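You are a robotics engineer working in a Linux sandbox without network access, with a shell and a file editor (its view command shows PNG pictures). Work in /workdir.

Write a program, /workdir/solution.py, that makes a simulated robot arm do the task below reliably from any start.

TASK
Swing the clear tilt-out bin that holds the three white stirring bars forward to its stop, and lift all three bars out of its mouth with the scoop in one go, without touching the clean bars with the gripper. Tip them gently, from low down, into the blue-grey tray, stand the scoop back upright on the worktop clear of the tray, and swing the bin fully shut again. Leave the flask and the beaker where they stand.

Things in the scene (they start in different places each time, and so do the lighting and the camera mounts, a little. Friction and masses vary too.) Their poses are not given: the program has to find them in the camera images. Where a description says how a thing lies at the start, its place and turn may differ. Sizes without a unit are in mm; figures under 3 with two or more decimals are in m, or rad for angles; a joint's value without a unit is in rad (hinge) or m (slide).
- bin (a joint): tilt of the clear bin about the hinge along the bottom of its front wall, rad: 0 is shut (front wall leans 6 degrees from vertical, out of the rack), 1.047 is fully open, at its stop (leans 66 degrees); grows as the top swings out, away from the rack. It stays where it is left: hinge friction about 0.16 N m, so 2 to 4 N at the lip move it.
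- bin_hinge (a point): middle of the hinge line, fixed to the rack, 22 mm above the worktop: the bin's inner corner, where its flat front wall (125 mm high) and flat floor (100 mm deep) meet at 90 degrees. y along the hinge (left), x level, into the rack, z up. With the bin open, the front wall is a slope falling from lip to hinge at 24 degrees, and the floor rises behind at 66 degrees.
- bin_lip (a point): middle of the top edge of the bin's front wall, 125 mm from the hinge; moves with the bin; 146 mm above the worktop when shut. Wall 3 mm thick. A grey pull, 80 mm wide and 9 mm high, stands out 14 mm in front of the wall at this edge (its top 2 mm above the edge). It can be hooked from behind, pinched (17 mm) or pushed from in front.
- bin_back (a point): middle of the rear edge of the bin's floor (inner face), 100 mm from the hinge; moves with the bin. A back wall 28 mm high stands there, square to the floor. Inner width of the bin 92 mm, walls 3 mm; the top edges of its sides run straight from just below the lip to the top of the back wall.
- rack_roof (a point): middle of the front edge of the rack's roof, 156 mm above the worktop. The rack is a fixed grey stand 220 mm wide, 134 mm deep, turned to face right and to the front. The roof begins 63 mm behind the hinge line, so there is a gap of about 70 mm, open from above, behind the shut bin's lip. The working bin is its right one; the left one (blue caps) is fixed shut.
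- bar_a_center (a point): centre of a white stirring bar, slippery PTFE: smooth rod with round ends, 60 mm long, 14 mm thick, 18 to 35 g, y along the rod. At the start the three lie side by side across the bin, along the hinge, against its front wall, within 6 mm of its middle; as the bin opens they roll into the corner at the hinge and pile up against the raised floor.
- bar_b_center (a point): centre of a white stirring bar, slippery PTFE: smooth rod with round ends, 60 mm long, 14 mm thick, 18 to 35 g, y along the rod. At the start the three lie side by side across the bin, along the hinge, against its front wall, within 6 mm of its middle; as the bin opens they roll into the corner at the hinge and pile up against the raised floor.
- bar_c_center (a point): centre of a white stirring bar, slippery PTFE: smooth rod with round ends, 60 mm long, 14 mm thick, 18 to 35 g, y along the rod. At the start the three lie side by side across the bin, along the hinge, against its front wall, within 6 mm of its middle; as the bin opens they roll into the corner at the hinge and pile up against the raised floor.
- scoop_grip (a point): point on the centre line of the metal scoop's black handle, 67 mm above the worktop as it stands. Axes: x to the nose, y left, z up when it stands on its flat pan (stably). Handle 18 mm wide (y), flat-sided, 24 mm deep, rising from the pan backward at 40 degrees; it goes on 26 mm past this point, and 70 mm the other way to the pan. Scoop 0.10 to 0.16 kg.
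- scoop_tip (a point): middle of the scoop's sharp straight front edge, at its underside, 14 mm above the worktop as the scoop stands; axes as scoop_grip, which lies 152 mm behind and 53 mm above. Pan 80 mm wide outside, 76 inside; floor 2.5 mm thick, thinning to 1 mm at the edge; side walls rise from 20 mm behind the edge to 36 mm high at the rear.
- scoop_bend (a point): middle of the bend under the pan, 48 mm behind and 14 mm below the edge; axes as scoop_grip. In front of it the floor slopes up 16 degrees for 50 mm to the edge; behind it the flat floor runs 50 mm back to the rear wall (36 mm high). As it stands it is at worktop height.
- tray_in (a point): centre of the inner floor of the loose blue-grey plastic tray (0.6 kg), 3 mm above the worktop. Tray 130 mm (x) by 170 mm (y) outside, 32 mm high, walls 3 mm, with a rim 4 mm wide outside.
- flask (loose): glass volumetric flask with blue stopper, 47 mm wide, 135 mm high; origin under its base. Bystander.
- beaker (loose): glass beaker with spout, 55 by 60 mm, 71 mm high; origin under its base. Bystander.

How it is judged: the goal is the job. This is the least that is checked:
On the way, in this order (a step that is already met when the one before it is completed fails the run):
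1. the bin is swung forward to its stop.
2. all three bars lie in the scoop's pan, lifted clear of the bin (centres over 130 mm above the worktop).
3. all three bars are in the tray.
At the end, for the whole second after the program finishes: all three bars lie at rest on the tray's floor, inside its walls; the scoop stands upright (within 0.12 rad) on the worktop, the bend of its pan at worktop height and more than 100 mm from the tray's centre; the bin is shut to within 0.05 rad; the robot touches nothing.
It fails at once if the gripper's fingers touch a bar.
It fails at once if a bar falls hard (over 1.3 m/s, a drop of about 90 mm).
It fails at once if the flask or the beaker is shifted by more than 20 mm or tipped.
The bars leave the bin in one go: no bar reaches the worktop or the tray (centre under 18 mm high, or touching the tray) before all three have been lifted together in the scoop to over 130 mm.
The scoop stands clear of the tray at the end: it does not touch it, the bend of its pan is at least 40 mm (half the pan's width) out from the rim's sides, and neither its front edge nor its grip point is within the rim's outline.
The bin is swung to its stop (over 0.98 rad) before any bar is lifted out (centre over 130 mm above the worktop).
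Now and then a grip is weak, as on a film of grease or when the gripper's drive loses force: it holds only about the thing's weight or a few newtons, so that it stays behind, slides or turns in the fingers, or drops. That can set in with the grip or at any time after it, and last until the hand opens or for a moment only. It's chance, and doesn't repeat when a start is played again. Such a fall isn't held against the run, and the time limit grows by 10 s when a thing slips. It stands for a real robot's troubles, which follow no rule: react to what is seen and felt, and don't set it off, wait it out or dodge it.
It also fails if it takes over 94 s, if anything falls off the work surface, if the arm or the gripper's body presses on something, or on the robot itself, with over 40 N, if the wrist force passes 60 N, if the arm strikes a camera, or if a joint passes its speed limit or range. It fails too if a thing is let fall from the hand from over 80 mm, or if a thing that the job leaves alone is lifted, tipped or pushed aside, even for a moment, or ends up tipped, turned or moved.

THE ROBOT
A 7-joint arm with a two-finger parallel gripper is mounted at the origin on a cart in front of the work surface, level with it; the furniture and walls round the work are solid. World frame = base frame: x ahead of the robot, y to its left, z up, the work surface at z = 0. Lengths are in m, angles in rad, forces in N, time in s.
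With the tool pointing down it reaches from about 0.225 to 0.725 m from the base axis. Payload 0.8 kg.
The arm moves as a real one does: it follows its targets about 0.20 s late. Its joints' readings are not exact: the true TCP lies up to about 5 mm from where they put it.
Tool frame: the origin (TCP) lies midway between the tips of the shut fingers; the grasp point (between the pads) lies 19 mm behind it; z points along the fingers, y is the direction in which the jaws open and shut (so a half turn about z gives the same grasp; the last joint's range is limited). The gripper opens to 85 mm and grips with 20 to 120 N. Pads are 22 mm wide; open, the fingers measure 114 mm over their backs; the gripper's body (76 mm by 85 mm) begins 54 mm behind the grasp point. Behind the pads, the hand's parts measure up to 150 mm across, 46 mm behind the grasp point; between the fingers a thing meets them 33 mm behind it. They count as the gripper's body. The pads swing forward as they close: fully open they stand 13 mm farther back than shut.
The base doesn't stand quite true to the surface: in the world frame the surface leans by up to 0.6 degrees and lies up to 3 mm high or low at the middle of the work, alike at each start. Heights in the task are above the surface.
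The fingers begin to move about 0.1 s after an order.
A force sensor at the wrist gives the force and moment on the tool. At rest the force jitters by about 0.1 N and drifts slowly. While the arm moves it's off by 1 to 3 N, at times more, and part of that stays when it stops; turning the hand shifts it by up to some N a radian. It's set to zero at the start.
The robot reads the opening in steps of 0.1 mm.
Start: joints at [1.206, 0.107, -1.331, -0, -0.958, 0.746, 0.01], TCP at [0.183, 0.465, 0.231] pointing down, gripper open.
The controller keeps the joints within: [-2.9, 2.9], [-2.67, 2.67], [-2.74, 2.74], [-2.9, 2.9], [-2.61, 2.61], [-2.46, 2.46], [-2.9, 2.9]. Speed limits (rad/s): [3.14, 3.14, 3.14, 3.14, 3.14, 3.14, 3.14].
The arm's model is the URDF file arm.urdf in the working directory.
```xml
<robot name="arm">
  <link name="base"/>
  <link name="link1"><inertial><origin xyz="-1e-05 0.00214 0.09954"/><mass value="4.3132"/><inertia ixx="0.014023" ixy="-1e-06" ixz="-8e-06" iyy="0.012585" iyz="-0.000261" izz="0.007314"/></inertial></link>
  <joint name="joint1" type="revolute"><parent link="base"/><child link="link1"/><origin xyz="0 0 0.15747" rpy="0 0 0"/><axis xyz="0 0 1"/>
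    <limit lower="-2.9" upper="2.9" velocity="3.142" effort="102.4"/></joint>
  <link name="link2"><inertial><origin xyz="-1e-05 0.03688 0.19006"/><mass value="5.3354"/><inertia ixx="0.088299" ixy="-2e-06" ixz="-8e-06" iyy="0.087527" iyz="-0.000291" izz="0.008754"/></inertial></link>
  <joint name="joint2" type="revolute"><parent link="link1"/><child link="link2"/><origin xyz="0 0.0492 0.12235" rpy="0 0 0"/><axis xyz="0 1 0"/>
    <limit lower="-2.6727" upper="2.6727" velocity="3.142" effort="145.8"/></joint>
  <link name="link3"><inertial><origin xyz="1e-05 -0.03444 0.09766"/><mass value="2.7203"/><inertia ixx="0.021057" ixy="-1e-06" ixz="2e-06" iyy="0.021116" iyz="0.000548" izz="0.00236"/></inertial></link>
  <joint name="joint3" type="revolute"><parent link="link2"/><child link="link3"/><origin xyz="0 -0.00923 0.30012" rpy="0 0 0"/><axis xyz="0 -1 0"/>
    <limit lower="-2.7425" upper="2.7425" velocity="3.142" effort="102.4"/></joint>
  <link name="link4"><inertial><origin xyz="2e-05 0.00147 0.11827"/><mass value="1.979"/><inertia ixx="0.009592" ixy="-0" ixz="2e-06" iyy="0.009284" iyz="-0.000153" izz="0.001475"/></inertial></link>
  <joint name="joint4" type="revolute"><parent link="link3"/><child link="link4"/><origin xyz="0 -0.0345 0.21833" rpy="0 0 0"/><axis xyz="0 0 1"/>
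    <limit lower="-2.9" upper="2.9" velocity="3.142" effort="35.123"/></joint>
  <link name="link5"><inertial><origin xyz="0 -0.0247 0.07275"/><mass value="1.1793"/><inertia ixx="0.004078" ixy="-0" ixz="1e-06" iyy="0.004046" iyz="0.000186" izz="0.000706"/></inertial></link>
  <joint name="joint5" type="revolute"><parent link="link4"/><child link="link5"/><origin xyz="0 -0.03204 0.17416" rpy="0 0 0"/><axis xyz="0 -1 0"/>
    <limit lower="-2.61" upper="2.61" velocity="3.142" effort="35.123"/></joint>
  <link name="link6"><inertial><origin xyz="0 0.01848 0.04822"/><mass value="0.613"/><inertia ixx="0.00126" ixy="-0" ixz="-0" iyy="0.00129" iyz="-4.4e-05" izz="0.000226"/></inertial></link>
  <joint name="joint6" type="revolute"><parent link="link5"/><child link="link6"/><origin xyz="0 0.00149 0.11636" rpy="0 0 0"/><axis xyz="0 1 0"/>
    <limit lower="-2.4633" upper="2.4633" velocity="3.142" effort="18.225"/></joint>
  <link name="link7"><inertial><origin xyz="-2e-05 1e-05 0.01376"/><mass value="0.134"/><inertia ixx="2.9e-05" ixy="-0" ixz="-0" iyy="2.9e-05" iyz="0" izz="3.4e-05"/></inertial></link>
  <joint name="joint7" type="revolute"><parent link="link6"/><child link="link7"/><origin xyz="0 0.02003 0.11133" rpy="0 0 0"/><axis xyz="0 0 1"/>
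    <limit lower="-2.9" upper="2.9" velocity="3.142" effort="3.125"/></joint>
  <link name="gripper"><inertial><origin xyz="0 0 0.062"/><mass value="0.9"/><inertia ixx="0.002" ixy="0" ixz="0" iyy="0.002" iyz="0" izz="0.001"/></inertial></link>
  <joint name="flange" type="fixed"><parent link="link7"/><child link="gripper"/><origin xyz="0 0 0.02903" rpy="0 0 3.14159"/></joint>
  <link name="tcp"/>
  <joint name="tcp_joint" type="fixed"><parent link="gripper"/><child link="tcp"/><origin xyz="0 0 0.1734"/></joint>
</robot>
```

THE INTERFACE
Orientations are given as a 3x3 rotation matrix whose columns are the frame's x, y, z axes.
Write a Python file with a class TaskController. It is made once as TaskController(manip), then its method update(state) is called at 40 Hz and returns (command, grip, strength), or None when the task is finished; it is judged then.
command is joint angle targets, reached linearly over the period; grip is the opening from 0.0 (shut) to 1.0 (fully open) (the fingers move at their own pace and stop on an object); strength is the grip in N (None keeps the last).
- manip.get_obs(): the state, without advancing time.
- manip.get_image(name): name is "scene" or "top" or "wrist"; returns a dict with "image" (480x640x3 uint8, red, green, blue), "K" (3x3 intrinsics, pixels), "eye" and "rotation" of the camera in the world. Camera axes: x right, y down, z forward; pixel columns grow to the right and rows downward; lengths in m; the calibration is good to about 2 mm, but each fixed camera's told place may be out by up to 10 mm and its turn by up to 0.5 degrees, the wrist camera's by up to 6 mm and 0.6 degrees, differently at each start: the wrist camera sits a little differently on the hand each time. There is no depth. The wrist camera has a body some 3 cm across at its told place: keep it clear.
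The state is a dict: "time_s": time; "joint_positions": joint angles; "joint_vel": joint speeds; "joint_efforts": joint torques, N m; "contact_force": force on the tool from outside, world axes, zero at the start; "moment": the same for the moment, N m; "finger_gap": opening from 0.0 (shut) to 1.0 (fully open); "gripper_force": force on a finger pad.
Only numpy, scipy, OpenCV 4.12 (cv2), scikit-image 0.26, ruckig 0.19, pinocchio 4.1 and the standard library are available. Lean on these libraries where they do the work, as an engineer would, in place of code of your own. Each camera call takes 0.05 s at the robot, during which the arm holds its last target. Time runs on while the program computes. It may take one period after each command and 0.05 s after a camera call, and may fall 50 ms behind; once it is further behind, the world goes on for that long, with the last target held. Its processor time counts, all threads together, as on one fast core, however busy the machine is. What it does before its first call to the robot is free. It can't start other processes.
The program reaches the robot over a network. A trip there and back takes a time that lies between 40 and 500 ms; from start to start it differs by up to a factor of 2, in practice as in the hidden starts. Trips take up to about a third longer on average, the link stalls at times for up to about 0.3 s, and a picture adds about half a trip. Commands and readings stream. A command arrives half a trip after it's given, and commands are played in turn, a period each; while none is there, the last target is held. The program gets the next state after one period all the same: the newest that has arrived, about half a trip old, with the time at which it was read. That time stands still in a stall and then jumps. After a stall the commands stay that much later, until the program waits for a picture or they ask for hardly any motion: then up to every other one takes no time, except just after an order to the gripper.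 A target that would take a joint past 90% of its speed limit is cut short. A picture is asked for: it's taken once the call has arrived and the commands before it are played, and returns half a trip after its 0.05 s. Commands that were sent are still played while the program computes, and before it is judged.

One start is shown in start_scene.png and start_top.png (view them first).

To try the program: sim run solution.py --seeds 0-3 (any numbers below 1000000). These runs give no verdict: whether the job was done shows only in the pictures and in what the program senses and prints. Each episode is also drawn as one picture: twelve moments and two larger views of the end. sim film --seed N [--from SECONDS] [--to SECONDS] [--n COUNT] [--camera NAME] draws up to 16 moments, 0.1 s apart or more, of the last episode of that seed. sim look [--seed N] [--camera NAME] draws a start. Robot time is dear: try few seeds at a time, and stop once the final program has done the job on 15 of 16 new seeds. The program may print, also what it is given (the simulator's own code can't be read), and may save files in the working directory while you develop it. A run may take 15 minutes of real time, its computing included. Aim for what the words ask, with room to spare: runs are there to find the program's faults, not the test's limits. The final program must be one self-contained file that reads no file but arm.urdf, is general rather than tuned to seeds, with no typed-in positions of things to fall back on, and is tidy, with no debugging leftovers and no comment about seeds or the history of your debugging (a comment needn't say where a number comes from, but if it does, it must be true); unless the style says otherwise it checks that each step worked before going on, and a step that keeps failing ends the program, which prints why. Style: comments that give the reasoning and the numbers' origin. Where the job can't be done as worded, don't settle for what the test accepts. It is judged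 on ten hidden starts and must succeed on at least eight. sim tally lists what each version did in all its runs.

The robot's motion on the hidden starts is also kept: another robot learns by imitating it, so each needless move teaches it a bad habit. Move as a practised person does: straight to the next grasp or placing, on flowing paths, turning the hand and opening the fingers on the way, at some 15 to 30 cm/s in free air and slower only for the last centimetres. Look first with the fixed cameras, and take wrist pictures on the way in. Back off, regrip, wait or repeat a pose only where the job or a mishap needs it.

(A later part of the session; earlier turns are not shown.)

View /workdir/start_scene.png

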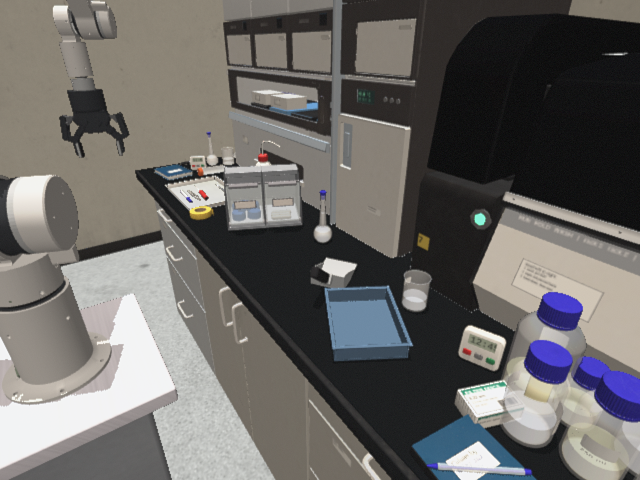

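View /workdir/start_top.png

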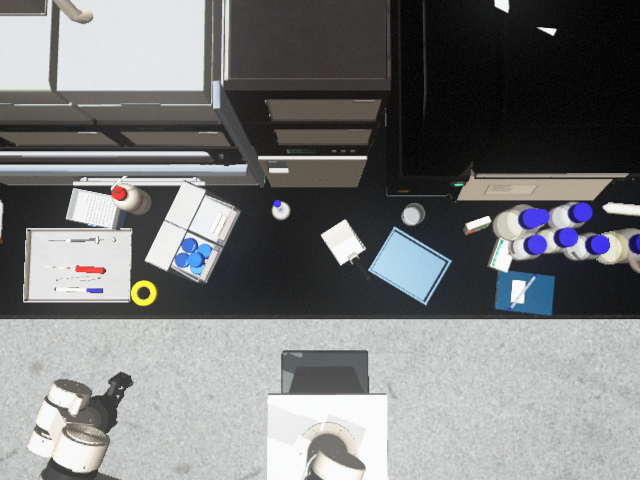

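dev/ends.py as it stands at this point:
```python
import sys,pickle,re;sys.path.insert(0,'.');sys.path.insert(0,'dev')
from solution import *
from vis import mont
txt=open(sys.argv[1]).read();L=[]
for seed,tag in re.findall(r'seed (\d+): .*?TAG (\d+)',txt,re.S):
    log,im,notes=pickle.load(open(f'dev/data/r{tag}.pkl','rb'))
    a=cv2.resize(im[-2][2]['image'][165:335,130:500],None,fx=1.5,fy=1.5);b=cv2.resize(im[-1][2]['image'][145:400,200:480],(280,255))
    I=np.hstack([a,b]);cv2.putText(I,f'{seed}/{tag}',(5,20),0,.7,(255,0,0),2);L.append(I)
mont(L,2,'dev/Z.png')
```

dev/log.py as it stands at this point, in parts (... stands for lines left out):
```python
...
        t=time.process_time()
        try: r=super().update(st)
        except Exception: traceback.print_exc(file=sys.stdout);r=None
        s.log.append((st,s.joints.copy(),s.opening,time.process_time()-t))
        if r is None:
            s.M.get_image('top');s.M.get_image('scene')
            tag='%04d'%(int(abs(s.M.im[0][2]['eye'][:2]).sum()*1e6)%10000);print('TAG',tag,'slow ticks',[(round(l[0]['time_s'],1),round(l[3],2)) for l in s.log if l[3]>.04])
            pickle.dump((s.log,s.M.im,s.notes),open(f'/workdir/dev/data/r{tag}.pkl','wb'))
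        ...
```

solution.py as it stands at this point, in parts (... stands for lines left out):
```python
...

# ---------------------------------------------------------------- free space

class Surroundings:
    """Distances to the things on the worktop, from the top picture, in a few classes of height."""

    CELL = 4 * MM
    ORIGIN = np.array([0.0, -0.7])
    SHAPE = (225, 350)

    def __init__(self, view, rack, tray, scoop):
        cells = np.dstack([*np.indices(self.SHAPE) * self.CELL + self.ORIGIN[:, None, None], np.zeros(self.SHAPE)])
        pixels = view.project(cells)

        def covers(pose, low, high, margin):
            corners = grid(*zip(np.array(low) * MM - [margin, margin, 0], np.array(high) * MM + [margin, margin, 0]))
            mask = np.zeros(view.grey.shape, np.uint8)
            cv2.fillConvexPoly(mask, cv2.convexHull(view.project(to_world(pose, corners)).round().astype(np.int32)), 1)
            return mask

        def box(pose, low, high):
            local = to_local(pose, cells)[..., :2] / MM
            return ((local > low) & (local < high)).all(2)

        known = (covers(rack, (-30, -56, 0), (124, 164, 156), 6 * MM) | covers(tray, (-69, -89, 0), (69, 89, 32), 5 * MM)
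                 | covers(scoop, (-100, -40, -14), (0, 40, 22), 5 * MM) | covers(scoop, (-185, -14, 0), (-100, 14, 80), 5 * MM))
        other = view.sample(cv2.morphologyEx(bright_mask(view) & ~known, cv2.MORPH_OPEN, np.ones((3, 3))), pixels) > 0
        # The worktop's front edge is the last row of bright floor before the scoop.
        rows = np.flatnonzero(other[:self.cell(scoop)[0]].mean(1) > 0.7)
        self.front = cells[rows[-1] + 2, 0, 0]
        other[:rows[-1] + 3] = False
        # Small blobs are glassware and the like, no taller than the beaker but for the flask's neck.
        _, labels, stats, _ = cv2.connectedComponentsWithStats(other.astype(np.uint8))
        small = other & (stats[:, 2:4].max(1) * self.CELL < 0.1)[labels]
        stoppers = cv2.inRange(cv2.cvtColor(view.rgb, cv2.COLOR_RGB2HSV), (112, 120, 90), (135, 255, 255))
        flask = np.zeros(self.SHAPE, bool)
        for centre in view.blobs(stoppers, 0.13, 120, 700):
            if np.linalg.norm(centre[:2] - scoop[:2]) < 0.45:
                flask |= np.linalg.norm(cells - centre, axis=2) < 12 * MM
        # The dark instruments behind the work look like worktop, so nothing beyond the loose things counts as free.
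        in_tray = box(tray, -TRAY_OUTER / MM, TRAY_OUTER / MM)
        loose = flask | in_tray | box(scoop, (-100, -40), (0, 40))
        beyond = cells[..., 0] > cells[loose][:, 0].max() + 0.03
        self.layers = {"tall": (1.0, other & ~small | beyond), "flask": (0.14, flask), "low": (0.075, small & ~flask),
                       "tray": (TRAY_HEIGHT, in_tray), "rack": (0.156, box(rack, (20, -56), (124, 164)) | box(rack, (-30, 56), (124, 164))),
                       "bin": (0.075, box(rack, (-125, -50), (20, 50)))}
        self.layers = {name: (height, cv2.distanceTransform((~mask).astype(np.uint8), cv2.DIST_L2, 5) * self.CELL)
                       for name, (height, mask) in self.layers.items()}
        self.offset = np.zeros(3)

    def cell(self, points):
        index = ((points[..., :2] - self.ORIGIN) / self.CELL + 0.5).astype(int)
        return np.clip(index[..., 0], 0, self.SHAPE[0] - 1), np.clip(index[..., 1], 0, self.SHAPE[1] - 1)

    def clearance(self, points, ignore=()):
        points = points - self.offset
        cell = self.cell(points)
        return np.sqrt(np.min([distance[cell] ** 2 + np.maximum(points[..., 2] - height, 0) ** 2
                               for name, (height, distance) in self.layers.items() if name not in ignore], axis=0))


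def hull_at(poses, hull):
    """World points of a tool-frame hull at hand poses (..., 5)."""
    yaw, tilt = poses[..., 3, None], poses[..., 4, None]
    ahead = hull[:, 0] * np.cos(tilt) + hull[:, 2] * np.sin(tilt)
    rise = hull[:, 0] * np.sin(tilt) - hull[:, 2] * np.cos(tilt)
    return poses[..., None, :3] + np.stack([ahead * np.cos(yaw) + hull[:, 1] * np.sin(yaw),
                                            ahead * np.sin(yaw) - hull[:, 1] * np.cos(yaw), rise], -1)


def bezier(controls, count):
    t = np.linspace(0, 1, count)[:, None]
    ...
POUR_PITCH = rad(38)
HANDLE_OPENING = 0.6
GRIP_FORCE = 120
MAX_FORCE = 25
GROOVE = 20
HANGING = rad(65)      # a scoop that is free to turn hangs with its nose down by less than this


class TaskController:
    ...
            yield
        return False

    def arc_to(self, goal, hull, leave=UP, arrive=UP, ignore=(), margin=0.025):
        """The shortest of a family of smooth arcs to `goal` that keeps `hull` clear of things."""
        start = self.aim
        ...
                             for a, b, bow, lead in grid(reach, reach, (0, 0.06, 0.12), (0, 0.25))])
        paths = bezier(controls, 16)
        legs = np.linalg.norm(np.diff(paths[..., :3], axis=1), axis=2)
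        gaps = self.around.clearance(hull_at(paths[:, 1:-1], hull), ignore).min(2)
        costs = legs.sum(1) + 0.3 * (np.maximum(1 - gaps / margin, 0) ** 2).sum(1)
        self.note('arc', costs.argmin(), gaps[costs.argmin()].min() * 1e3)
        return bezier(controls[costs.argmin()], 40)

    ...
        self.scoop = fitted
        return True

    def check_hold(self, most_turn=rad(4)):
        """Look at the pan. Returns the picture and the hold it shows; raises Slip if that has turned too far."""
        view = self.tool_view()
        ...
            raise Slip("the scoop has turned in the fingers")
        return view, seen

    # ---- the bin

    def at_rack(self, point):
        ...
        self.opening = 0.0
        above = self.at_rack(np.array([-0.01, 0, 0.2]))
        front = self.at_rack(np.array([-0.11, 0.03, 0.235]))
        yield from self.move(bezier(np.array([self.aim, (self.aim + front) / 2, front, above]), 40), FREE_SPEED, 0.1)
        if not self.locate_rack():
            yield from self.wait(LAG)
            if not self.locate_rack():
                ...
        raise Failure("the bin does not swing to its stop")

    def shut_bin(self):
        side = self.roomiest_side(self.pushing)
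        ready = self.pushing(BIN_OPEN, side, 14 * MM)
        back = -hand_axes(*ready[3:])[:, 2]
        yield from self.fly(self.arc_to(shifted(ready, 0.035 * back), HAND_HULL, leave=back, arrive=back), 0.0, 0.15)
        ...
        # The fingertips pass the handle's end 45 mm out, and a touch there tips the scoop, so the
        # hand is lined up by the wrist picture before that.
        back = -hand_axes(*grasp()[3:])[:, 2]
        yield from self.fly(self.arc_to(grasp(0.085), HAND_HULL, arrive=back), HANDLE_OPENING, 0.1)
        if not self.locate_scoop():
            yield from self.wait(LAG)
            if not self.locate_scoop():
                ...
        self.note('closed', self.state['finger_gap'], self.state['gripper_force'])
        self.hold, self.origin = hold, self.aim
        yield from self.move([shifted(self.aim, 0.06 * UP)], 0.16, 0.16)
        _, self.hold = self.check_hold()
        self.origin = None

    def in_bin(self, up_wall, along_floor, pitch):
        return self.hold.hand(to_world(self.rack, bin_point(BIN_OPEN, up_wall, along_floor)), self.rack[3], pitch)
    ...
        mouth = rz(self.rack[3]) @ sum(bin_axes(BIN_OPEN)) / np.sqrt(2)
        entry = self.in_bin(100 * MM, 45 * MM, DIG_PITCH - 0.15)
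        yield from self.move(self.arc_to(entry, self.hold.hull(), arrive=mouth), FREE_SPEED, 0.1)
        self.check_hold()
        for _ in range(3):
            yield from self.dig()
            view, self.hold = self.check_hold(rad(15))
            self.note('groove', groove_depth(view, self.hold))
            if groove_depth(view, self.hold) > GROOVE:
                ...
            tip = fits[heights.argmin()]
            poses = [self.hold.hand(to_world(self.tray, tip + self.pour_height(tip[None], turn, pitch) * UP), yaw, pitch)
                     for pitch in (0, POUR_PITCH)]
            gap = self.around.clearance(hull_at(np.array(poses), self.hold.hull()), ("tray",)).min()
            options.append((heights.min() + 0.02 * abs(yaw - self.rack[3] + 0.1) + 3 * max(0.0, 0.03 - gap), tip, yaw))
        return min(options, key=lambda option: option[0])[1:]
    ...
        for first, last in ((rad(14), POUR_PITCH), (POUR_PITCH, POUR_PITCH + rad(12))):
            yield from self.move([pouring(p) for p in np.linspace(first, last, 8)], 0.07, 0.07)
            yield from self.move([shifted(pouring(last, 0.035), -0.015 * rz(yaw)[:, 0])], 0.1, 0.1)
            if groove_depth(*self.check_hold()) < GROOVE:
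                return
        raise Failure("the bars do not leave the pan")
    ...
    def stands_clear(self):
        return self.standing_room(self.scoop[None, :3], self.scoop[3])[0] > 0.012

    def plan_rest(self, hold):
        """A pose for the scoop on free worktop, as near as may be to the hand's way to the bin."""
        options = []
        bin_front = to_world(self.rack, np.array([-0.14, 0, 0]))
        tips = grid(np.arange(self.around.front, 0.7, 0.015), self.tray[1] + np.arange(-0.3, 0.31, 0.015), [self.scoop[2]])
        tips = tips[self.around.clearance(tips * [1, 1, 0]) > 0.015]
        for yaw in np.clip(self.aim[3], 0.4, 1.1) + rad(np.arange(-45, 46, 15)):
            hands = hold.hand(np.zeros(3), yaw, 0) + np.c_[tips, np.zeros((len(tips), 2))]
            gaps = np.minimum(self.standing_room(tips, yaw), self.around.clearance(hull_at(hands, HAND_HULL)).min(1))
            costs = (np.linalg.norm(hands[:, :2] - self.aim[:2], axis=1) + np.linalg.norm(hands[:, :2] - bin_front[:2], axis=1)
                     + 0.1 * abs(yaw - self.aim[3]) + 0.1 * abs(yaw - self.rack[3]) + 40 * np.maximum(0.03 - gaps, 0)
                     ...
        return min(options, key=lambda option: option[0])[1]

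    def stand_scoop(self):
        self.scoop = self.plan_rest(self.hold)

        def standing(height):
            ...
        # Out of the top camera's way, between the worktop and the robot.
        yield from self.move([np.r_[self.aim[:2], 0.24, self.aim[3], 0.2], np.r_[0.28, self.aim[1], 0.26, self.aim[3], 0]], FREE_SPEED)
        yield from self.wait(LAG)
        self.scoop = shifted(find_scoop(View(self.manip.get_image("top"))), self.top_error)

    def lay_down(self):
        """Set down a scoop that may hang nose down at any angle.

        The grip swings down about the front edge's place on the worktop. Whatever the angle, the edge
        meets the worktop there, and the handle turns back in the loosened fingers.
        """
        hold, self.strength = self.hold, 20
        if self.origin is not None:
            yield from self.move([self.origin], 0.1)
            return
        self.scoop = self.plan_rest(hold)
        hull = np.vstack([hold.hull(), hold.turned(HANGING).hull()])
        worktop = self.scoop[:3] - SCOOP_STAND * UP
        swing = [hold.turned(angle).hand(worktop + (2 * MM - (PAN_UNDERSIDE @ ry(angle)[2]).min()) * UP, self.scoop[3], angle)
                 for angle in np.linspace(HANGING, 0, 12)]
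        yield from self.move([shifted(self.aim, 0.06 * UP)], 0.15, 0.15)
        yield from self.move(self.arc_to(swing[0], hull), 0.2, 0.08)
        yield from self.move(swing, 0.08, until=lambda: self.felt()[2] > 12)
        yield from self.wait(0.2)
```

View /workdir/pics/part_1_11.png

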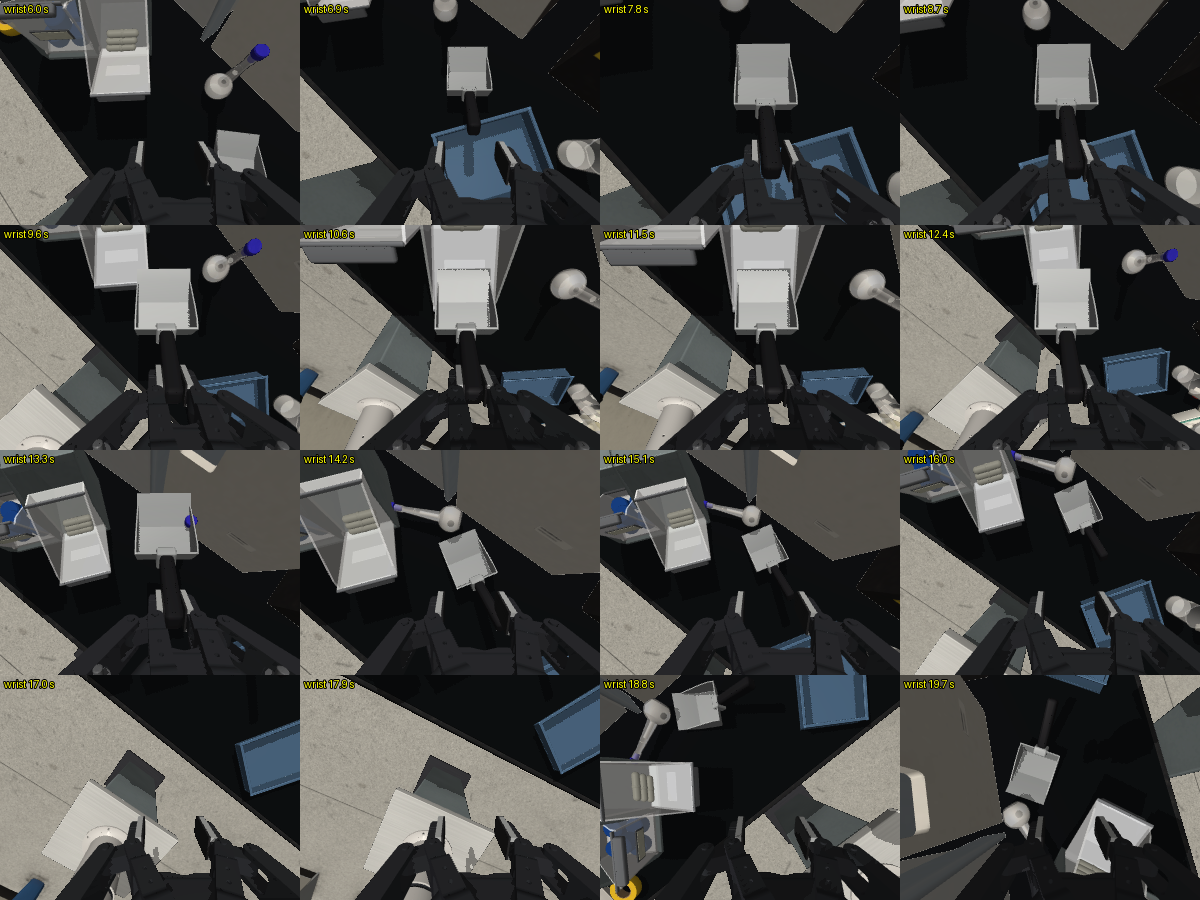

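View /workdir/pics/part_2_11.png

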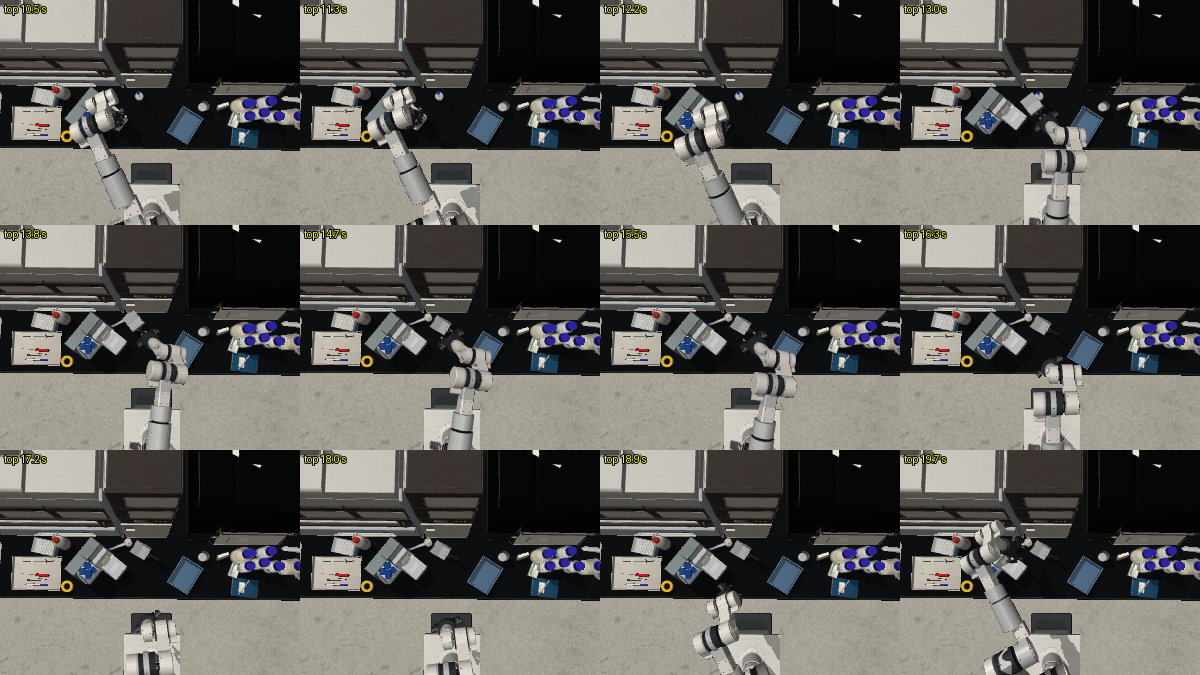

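```bash
cd /workdir; python3 - <<'E'
s=open('solution.py').read()
def rep(a,b,n=1):
    global s
    assert a in s,a
    s=s.replace(a,b)
def block(a,b,new):
    global s
    i=s.index(a);j=s.index(b,i);s=s[:i]+new+s[j:]
block("class Surroundings:","def hull_at",'''class Surroundings:
    """Distances to the things on the worktop, mapped from the top picture in a few layers of given height."""

    CELL = 4 * MM
    ORIGIN = np.array([0.0, -0.7])
    SHAPE = (225, 350)

    def __init__(self, view, rack, tray, scoop):
        self.cells = np.dstack([*np.indices(self.SHAPE) * self.CELL + self.ORIGIN[:, None, None], np.zeros(self.SHAPE)])
        self.layers = {}
        self.offset = np.zeros(3)  # the top camera's error, once the wrist camera has shown it

        unknown = bright_mask(view)
        for pose, low, high in ((rack, (-36, -62, 0), (130, 170, 156)), (tray, (-74, -94, 0), (74, 94, 32)),
                                (scoop, (-105, -45, -14), (5, 45, 22)), (scoop, (-190, -19, 0), (-95, 19, 80))):
            corners = view.project(to_world(pose, grid(*zip(low, high)) * MM))
            cv2.fillConvexPoly(unknown, cv2.convexHull(corners.round().astype(np.int32)), 0)
        other = view.sample(cv2.morphologyEx(unknown, cv2.MORPH_OPEN, np.ones((3, 3))), view.project(self.cells)) > 0

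        # The worktop begins after the last row of bright floor before the scoop.
        first_row = np.flatnonzero(other[:self.cell(scoop)[0]].mean(1) > 0.7)[-1] + 3
        self.front = self.cells[first_row - 1, 0, 0]
        other[:first_row] = False

        # Small blobs are glassware and the like, no taller than the beaker but for the flask's neck.
        _, labels, stats, _ = cv2.connectedComponentsWithStats(other.astype(np.uint8))
        small = other & (stats[:, 2:4].max(1) * self.CELL < 0.1)[labels]
        neck = np.zeros(self.SHAPE, bool)
        stoppers = cv2.inRange(cv2.cvtColor(view.rgb, cv2.COLOR_RGB2HSV), (112, 120, 90), (135, 255, 255))
        for centre in view.blobs(stoppers, 0.13, 120, 700):
            if to_local(rack, centre)[0] < 0.03 and np.linalg.norm(centre - rack[:3]) < 0.7:
                neck |= np.linalg.norm(self.cells - centre, axis=2) < 12 * MM

        # A dark instrument behind the work looks like worktop, so nothing far beyond the loose things counts as free.
        in_tray = self.box(tray, (-69, -89), (69, 89))
        loose = neck | in_tray | self.box(scoop, (-100, -40), (0, 40))
        beyond = self.cells[..., 0] > self.cells[loose][:, 0].max() + 0.03

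        self.put("tall", 1.0, other & ~small | beyond)
        self.put("flask", 0.14, neck)
        self.put("low", 0.075, small)
        self.put("tray", TRAY_HEIGHT, in_tray)
        self.put("rack", 0.156, self.box(rack, (20, -56), (124, 164)) | self.box(rack, (-30, 56), (124, 164)))
        self.put("bin", 0.075, self.box(rack, (-125, -50), (20, 50)))

    def box(self, pose, low, high):
        local = to_local(pose, self.cells + self.offset)[..., :2] / MM
        return ((local > low) & (local < high)).all(2)

    def put(self, name, height, mask):
        self.layers[name] = height, cv2.distanceTransform((~mask).astype(np.uint8), cv2.DIST_L2, 5) * self.CELL

    def put_scoop(self, pose):
        self.put("scoop", 0.093, self.box(pose, (-182, -10), (-100, 10)) | self.box(pose, (-100, -40), (-30, 40)))

    def cell(self, points):
        index = ((points[..., :2] - self.ORIGIN) / self.CELL + 0.5).astype(int)
        return np.clip(index[..., 0], 0, self.SHAPE[0] - 1), np.clip(index[..., 1], 0, self.SHAPE[1] - 1)

    def clearance(self, points, ignore=("scoop",)):
        points = points - self.offset
        cell = self.cell(points)
        return np.sqrt(np.min([distance[cell] ** 2 + np.maximum(points[..., 2] - height, 0) ** 2
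                               for name, (height, distance) in self.layers.items() if name not in ignore], axis=0))


''')
rep("def arc_to(self, goal, hull, leave=UP, arrive=UP, ignore=(), margin=0.025):","def arc_to(self, goal, hull, leave=UP, arrive=UP):")
rep("hull), ignore).min(2)","hull), (\"scoop\",) if self.hold else ()).min(2)")
rep("gaps / margin","gaps / MARGIN")
rep("MAX_FORCE = 25\n","MAX_FORCE = 25\nMARGIN = 0.025\nLOOK_SPEED = 0.1       # faster than this, wrist pictures in dim light blur by several pixels\n")
rep("gaps[costs.argmin()].min() * 1e3)","gaps[costs.argmin()].min() * 1e3, {k: round(1e3*self.around.clearance(hull_at(paths[costs.argmin()], hull), set(self.around.layers) - {k}).min()) for k in self.around.layers})")
rep('("tray",)).min()','("tray", "scoop")).min()')
block("    def check_hold","    # ---- the bin",'''    def check_hold(self, first=False):
        """Look at the pan, and return the picture and the hold it shows. Raises Slip if it is not found.

        From behind, a turn looks much like a shift along the line of sight. At the first look the
        scoop is known to be level, so the fit shifts it; later it is free to turn about the grasp point.
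        """
        view = self.tool_view()

        def hold(x):
            return Hold(self.hold.tip + x[:3], self.hold.tilt).turned(x[3])

        def place(x):
            return hold(x).in_tool(PAN_EDGES.points)

        if first:
            steps = np.arange(-8, 9, 2) * MM
            candidates, spread = grid(steps, steps[3:6], steps, [0]), [3 * MM] * 3 + [1e-4]
        else:
            candidates, spread = grid([0], [0], [0], rad(np.arange(-8, 20, 0.5))), [0.2 * MM] * 3 + [0.03]
        # The pan is brighter than what lies behind it, except in shade over the bin.
        for signs in (PAN_EDGES.signs, 0 * PAN_EDGES.signs):
            fitted, quality = view.fit(place, signs, view.search(place, signs, candidates, 2), spread, (4, 3, 2, 2))
            self.note('hold', fitted * 1e3, quality)
            if quality > 0.6:
                return view, hold(fitted)
        raise Slip("the scoop has turned or slid in the fingers")

    def require_firm_hold(self, first=False):
        view, seen = self.check_hold(first)
        if np.linalg.norm(seen.tip - self.hold.tip) > 9 * MM:
            raise Slip("the scoop has turned in the fingers")
        self.hold = seen
        return view

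''')
rep("        _, self.hold = self.check_hold()\n        self.origin = None\n","""        self.require_firm_hold(first=True)
        self.origin = None
        # This look, sharp and close, also gives the worktop's height best.
        self.scoop[2] = self.hold.tip_at(grasp())[2]
        self.tray[2] = self.scoop[2] - SCOOP_STAND
""")
rep("        self.check_hold()\n        for _ in range(3)","        self.require_firm_hold()\n        for _ in range(3)")
rep("self.check_hold(rad(15))","self.check_hold()")
rep("groove_depth(*self.check_hold())","groove_depth(self.require_firm_hold(), self.hold)")
rep('''        yield from self.move(bezier(np.array([self.aim, (self.aim + front) / 2, front, above]), 40), FREE_SPEED, 0.1)
''','''        path = bezier(np.array([self.aim, (self.aim + front) / 2, front, above]), 40)
        yield from self.move(path[:-4], FREE_SPEED, LOOK_SPEED)
        yield from self.move(path[-4:], LOOK_SPEED, LOOK_SPEED)
''')
rep('''        yield from self.fly(self.arc_to(grasp(0.085), HAND_HULL, arrive=back), HANDLE_OPENING, 0.1)
''','''        self.around.put_scoop(self.scoop)
        yield from self.fly(self.arc_to(grasp(0.11), HAND_HULL, arrive=back), HANDLE_OPENING, 1.2 * LOOK_SPEED)
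        yield from self.move([grasp(0.075)], 1.2 * LOOK_SPEED, LOOK_SPEED)
''')
rep("        side = self.roomiest_side(self.pushing)\n","        self.around.put_scoop(self.scoop)\n        side = self.roomiest_side(self.pushing)\n")
rep('''    def plan_rest(self, hold):
        """A pose for the scoop on free worktop, as near as may be to the hand's way to the bin."""
''','''    def plan_rest(self, swept):
        """A pose for the scoop on free worktop, as near as may be to the hand's way to the bin.

        `swept` are further points, in the standing scoop's frame, that have to be clear.
        """
''')
rep("hands = hold.hand(","hands = self.hold.hand(")
rep("self.around.clearance(hull_at(hands, HAND_HULL)).min(1))","self.around.clearance(tips[:, None] + swept @ rz(yaw).T).min(1))")
rep("self.plan_rest(self.hold)","self.plan_rest(hull_at(self.hold.hand(np.zeros(3), 0, 0), HAND_HULL))")
block("        hold, self.strength = self.hold, 20","        yield from self.move(swing,",'''        if self.origin is not None:
            self.strength = 20
            yield from self.move([self.origin], 0.1)
            return
        turns = np.linspace(HANGING, 0, 10)
        heights = 2 * MM - SCOOP_STAND - np.array([(PAN_UNDERSIDE @ ry(turn)[2]).min() for turn in turns])
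        swing = np.array([self.hold.turned(turn).hand(height * UP, 0, turn) for turn, height in zip(turns, heights)])
        hulls = [self.hold.turned(turn).hull() for turn in turns[::3]]
        self.scoop = self.plan_rest(np.vstack([hull_at(swing[3 * i], hull) for i in range(4) for hull in hulls[i:]]))
        swing = np.c_[to_world(self.scoop, swing[:, :3]), swing[:, 3:] + [self.scoop[3], 0]]
        clear = shifted(self.aim, 0.06 * UP)
        yield from self.move([clear], 0.15, 0.15)
        yield from self.move(self.arc_to(swing[0], np.vstack(hulls)), 0.2, 0.08)
        self.strength = 20
''')
rep("        self.scoop = shifted(find_scoop(View(self.manip.get_image(\"top\"))), self.top_error)\n","""        self.scoop = shifted(find_scoop(View(self.manip.get_image("top"))), self.top_error)
        if not -0.5 < self.scoop[3] < 1.9:
            raise Failure("the scoop has come to lie with its handle out of reach")
""")
open('solution.py','w').write(s)
s=open('dev/log.py').read()
s=s.replace("        if r is None:\n","        if len(s.log)%80==0 and 0: pass\n        if r is None:\n")
s=s.replace("        s.log.append(","""        if r is not None and EMU: r=s.emu(r)
        s.log.append(""")
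s=s.replace("class M:","import os,json\nEMU=json.load(open('/workdir/dev/emu.json')) if os.path.exists('/workdir/dev/emu.json') else None\nclass M:")
s+='''
    def emu(s,r):
        if not hasattr(s,'e'):
            s.e=EMU[int(abs(s.M.im[0][2]['eye'][:2]).sum()*1e6)%len(EMU)] if isinstance(EMU,list) else EMU.get('%04d'%(int(abs(s.M.im[0][2]['eye'][:2]).sum()*1e6)%10000));s.done=False
        if not s.e or s.done: return r
        key,delay,dur,op=s.e;t0=[t for t,a in s.notes if a[0]==key]
        if not t0 or s.state['time_s']<t0[0]+delay: return r
        if not hasattr(s,'said'): s.said=1;print(f"{s.state['time_s']:.2f} EMU",s.e)
        if s.state['time_s']>t0[0]+delay+dur or r[1]>.3: s.done=True;return r
        return r[0],op,20
'''
open('dev/log.py','w').write(s)
E
cat > dev/f.sh <<'E'
grep -v "drawn\|printed\|survey\| tip \| rest " $1 | awk '/ arc /{if($4<12)print;next}1' | cut -c1-150
E
sim run dev/log.py --seeds 9,11,15,16,17,18 > dev/o1.txt; sh dev/f.sh dev/o1.txt;  python3 dev/ends.py dev/o1.txt
```

View /workdir/dev/Z.png

```text
seed 9: ran (30.1 s, 0.06 s of it while the program computed)
  peaks (forces smoothed over 0.04 s; joint_speed as a share of its limit): {'wrist_N': 14.75, 'joint_speed': 0.38}
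    2.60 rack [ 0.604  0.259  0.001  1.099 -0.   ] [-13.489  -1.647   0.686   5.122] 0.794
    5.00 open True 0.02 [ 0.442 -0.129 -0.488  0.364  2.544]
    5.00 arc 72 0.0 {'tall': 0, 'flask': 32, 'low': 49, 'tray': 90, 'rack': 61, 'bin': 0, 'scoop': 54}
    7.78 scoop [ 0.534 -0.198  0.023  0.996] [-8.959 -1.009  9.183  8.555] 1.0
    9.02 closed 0.196 110.683
    9.52 hold [-0.706 -0.01   2.996 -0.002] 1.0
    11.39 hold [0.15  0.036 0.095 3.258] 0.982
    13.30 wall True [61.496  0.778]
    15.25 corner [2.351 0.676]
    17.68 hold [-0.113  0.058 -0.051  6.357] 0.973
    17.68 groove 67.0
    21.08 hold [0.139 0.182 0.136 8.087] 0.991
    23.23 down True [ 1.043 -0.381 -0.803  0.459  2.069]
    24.02 scoop [ 0.64  -0.141  0.021  0.226] [ 2.35  -1.452  0.552 -0.107] 1.0
    27.61 shut True 0.01 [ 0.024  1.342  0.318  0.678 -6.374]
    28.32 angle -0.003 [-0.598 -0.692  0.447 -0.881] 0.862
    TAG 8975 slow ticks [(0.0, 0.13), (21.1, 0.05)]
seed 11: ran (10.76 s, 0.06 s of it while the program computed)
  peaks (forces smoothed over 0.04 s; joint_speed as a share of its limit): {'wrist_N': 17.44, 'joint_speed': 0.29}
    2.41 rack [ 0.566  0.265 -0.001  0.909 -0.   ] [13.365  1.367 -1.487 -0.466] 0.794
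    4.91 open True 0.0 [0.066 1.026 1.228 1.113 2.402]
    6.83 scoop [ 0.623 -0.01   0.018  0.74 ] [12.383  2.132  4.478  2.389] 1.0
    8.31 closed 0.202 63.488
    8.80 hold [-7.531  0.943 11.67   0.005] 0.856
    8.8 s: the scoop has turned in the fingers
    Traceback (most recent call last):
      File "/workdir/solution.py", line 513, in run
        yield from self.take_scoop()
      File "/workdir/solution.py", line 808, in take_scoop
        self.require_firm_hold(first=True)
        ~~~~~~~~~~~~~~~~~~~~~~^^^^^^^^^^^^
      File "/workdir/solution.py", line 701, in require_firm_hold
        raise Slip("the scoop has turned in the fingers")
    solution.Slip: the scoop has turned in the fingers
    
    During handling of the above exception, another exception occurred:
    
    Traceback (most recent call last):
      File "/workdir/dev/log.py", line 18, in update
        try: r=super().update(st)
               ~~~~~~~~~~~~~~^^^^
      File "/workdir/solution.py", line 495, in update
        next(self.steps)
        ~~~~^^^^^^^^^^^^
      File "/workdir/solution.py", line 521, in run
        yield from self.recover()
      File "/workdir/solution.py", line 968, in recover
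        yield from self.lay_down()
      File "/workdir/solution.py", line 988, in lay_down
        yield from self.move([self.origin], 0.1)
      File "/workdir/solution.py", line 556, in move
        raise Slip("the scoop has dropped out of the fingers")
    solution.Slip: the scoop has dropped out of the fingers
    TAG 8239 slow ticks [(0.0, 0.12), (2.4, 0.05)]
seed 15: ran (30.57 s, 0.08 s of it while the program computed)
  peaks (forces smoothed over 0.04 s; joint_speed as a share of its limit): {'wrist_N': 15.06, 'joint_speed': 0.44}
    2.52 rack [ 0.584  0.282 -0.002  0.912 -0.   ] [-0.616 -5.147 -1.659 -1.189] 0.803
    4.82 open True 0.0 [1.189 0.501 1.565 0.097 4.542]
    6.57 scoop [0.575 0.037 0.018 0.988] [-1.412 -3.947  3.922  3.384] 1.0
    8.32 closed 0.196 116.925
    8.82 hold [ 0.567 -0.294  3.524  0.006] 0.991
    10.04 hold [0.213 0.07  0.009 1.625] 0.955
    12.18 wall True [61.224  1.172]
    14.13 corner [3.442 1.094]
    16.56 hold [ 0.052  0.003 -0.053  3.339] 0.865
    16.56 groove 67.0
    21.20 hold [ 0.211 -0.031  0.027  8.408] 0.838
    23.40 down True [ 0.529 -0.467  1.567  0.4    0.578]
    24.21 scoop [ 0.523 -0.019  0.019  0.827] [ 1.948 -0.421  3.408  2.827] 1.0
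    28.00 shut True 0.0 [ 1.301  2.693  1.073  1.153 -7.445]
    28.72 angle -0.005 [-1.083 -0.682  0.873 -0.249] 0.814
    TAG 0684 slow ticks [(0.0, 0.15), (21.2, 0.04)]
seed 16: ran (30.53 s, 0.07 s of it while the program computed)
  peaks (forces smoothed over 0.04 s; joint_speed as a share of its limit): {'wrist_N': 16.02, 'joint_speed': 0.61}
    2.58 rack [ 0.585  0.263 -0.     0.988 -0.   ] [ 3.197  8.982 -0.433  0.323] 0.829
    4.97 open True 0.0 [ 1.036  0.025  1.056 -0.061  2.925]
    4.97 arc 72 5.6 {'tall': 0, 'flask': 37, 'low': 51, 'tray': 49, 'rack': 68, 'bin': 0, 'scoop': 55}
    7.81 scoop [ 0.563 -0.235  0.022  0.705] [ 5.94  11.296  7.67   4.209] 1.0
    9.26 closed 0.195 116.953
    9.76 hold [-0.121  0.115  3.291  0.004] 1.0
    11.85 hold [0.172 0.018 0.035 0.604] 0.946
    13.74 wall True [61.406  1.317]
    15.69 corner [2.865 0.539]
    18.11 hold [ 0.018  0.28  -0.05  -3.868] 0.919
    18.11 groove 55.0
    21.52 hold [ 0.049  0.064 -0.007  6.923] 0.991
    23.73 down True [ 1.322 -0.511 -1.814  0.322  3.225]
    24.52 scoop [ 0.581 -0.071  0.018  0.136] [ 3.509 -1.73  -0.837 -2.11 ] 1.0
    27.98 shut True 0.02 [ 0.961  2.455  1.034  0.927 -6.484]
    28.71 angle -0.004 [ 0.203 -0.033 -0.246 -0.895] 0.852
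    TAG 1035 slow ticks [(0.0, 0.14), (21.5, 0.05)]
seed 17: ran (29.05 s, 0.06 s of it while the program computed)
  peaks (forces smoothed over 0.04 s; joint_speed as a share of its limit): {'wrist_N': 14.07, 'joint_speed': 0.36}
    2.49 rack [ 0.596  0.25  -0.     0.99  -0.   ] [ 8.789 -5.    -0.125 -4.196] 0.846
    4.83 open True 0.0 [0.7   0.191 0.547 0.417 2.895]
    6.68 scoop [0.583 0.003 0.02  0.723] [10.031 -4.741  5.744 -0.431] 1.0
    8.12 closed 0.202 63.622
    8.62 hold [-0.618  0.349  3.244  0.004] 1.0
    9.82 hold [0.154 0.038 0.035 1.149] 0.982
    11.58 wall True [61.441  1.188]
    13.46 corner [2.139 1.143]
    15.88 hold [-0.002  0.039 -0.024  2.147] 0.865
    15.88 groove 82.0
    20.18 hold [0.068 0.369 0.004 6.096] 0.991
    22.37 down True [ 0.655 -0.202  1.142  0.636  1.075]
    23.10 scoop [0.606 0.012 0.018 0.722] [ 2.679 -0.619  1.741 -6.191] 1.0
    26.54 shut True 0.0 [ 0.885  2.021  0.862  0.574 -6.171]
    27.27 angle -0.003 [ 0.524  0.165 -0.34  -0.863] 0.843
    TAG 8938 slow ticks [(0.0, 0.14), (20.2, 0.05)]
seed 18: ran (28.54 s, 0.07 s of it while the program computed)
  peaks (forces smoothed over 0.04 s; joint_speed as a share of its limit): {'wrist_N': 14.18, 'joint_speed': 0.47}
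    2.30 rack [ 0.575  0.277 -0.     0.919 -0.   ] [-5.884 -3.347 -0.232 -1.587] 0.728
    4.95 open True 0.0 [ 0.885 -0.001  0.244  0.093  4.309]
    6.78 scoop [ 0.589 -0.001  0.019  0.502] [-3.96  -6.138  5.139  5.493] 1.0
    8.04 closed 0.195 116.94
    8.54 hold [-0.377  0.35   2.463  0.003] 1.0
    9.69 hold [0.159 0.015 0.061 1.016] 0.802
    11.48 wall True [61.421  1.298]
    13.33 corner [2.371 1.226]
    15.76 hold [-0.01   0.025 -0.004 14.438] 0.829
    15.76 groove 66.0
    19.87 hold [0.144 0.07  0.149 8.812] 0.991
    21.82 down True [ 0.943 -0.391  1.071  1.15   1.577]
    22.62 scoop [ 0.573 -0.045  0.019  0.396] [ 2.669 -1.667  2.485 -4.291] 1.0
    26.08 shut True 0.0 [ 0.791  1.823  0.691  0.854 -6.464]
    26.81 angle -0.002 [-0.392 -0.957  0.814 -1.271] 0.863
    TAG 4638 slow ticks [(0.0, 0.13), (19.9, 0.05)]
6 run
```

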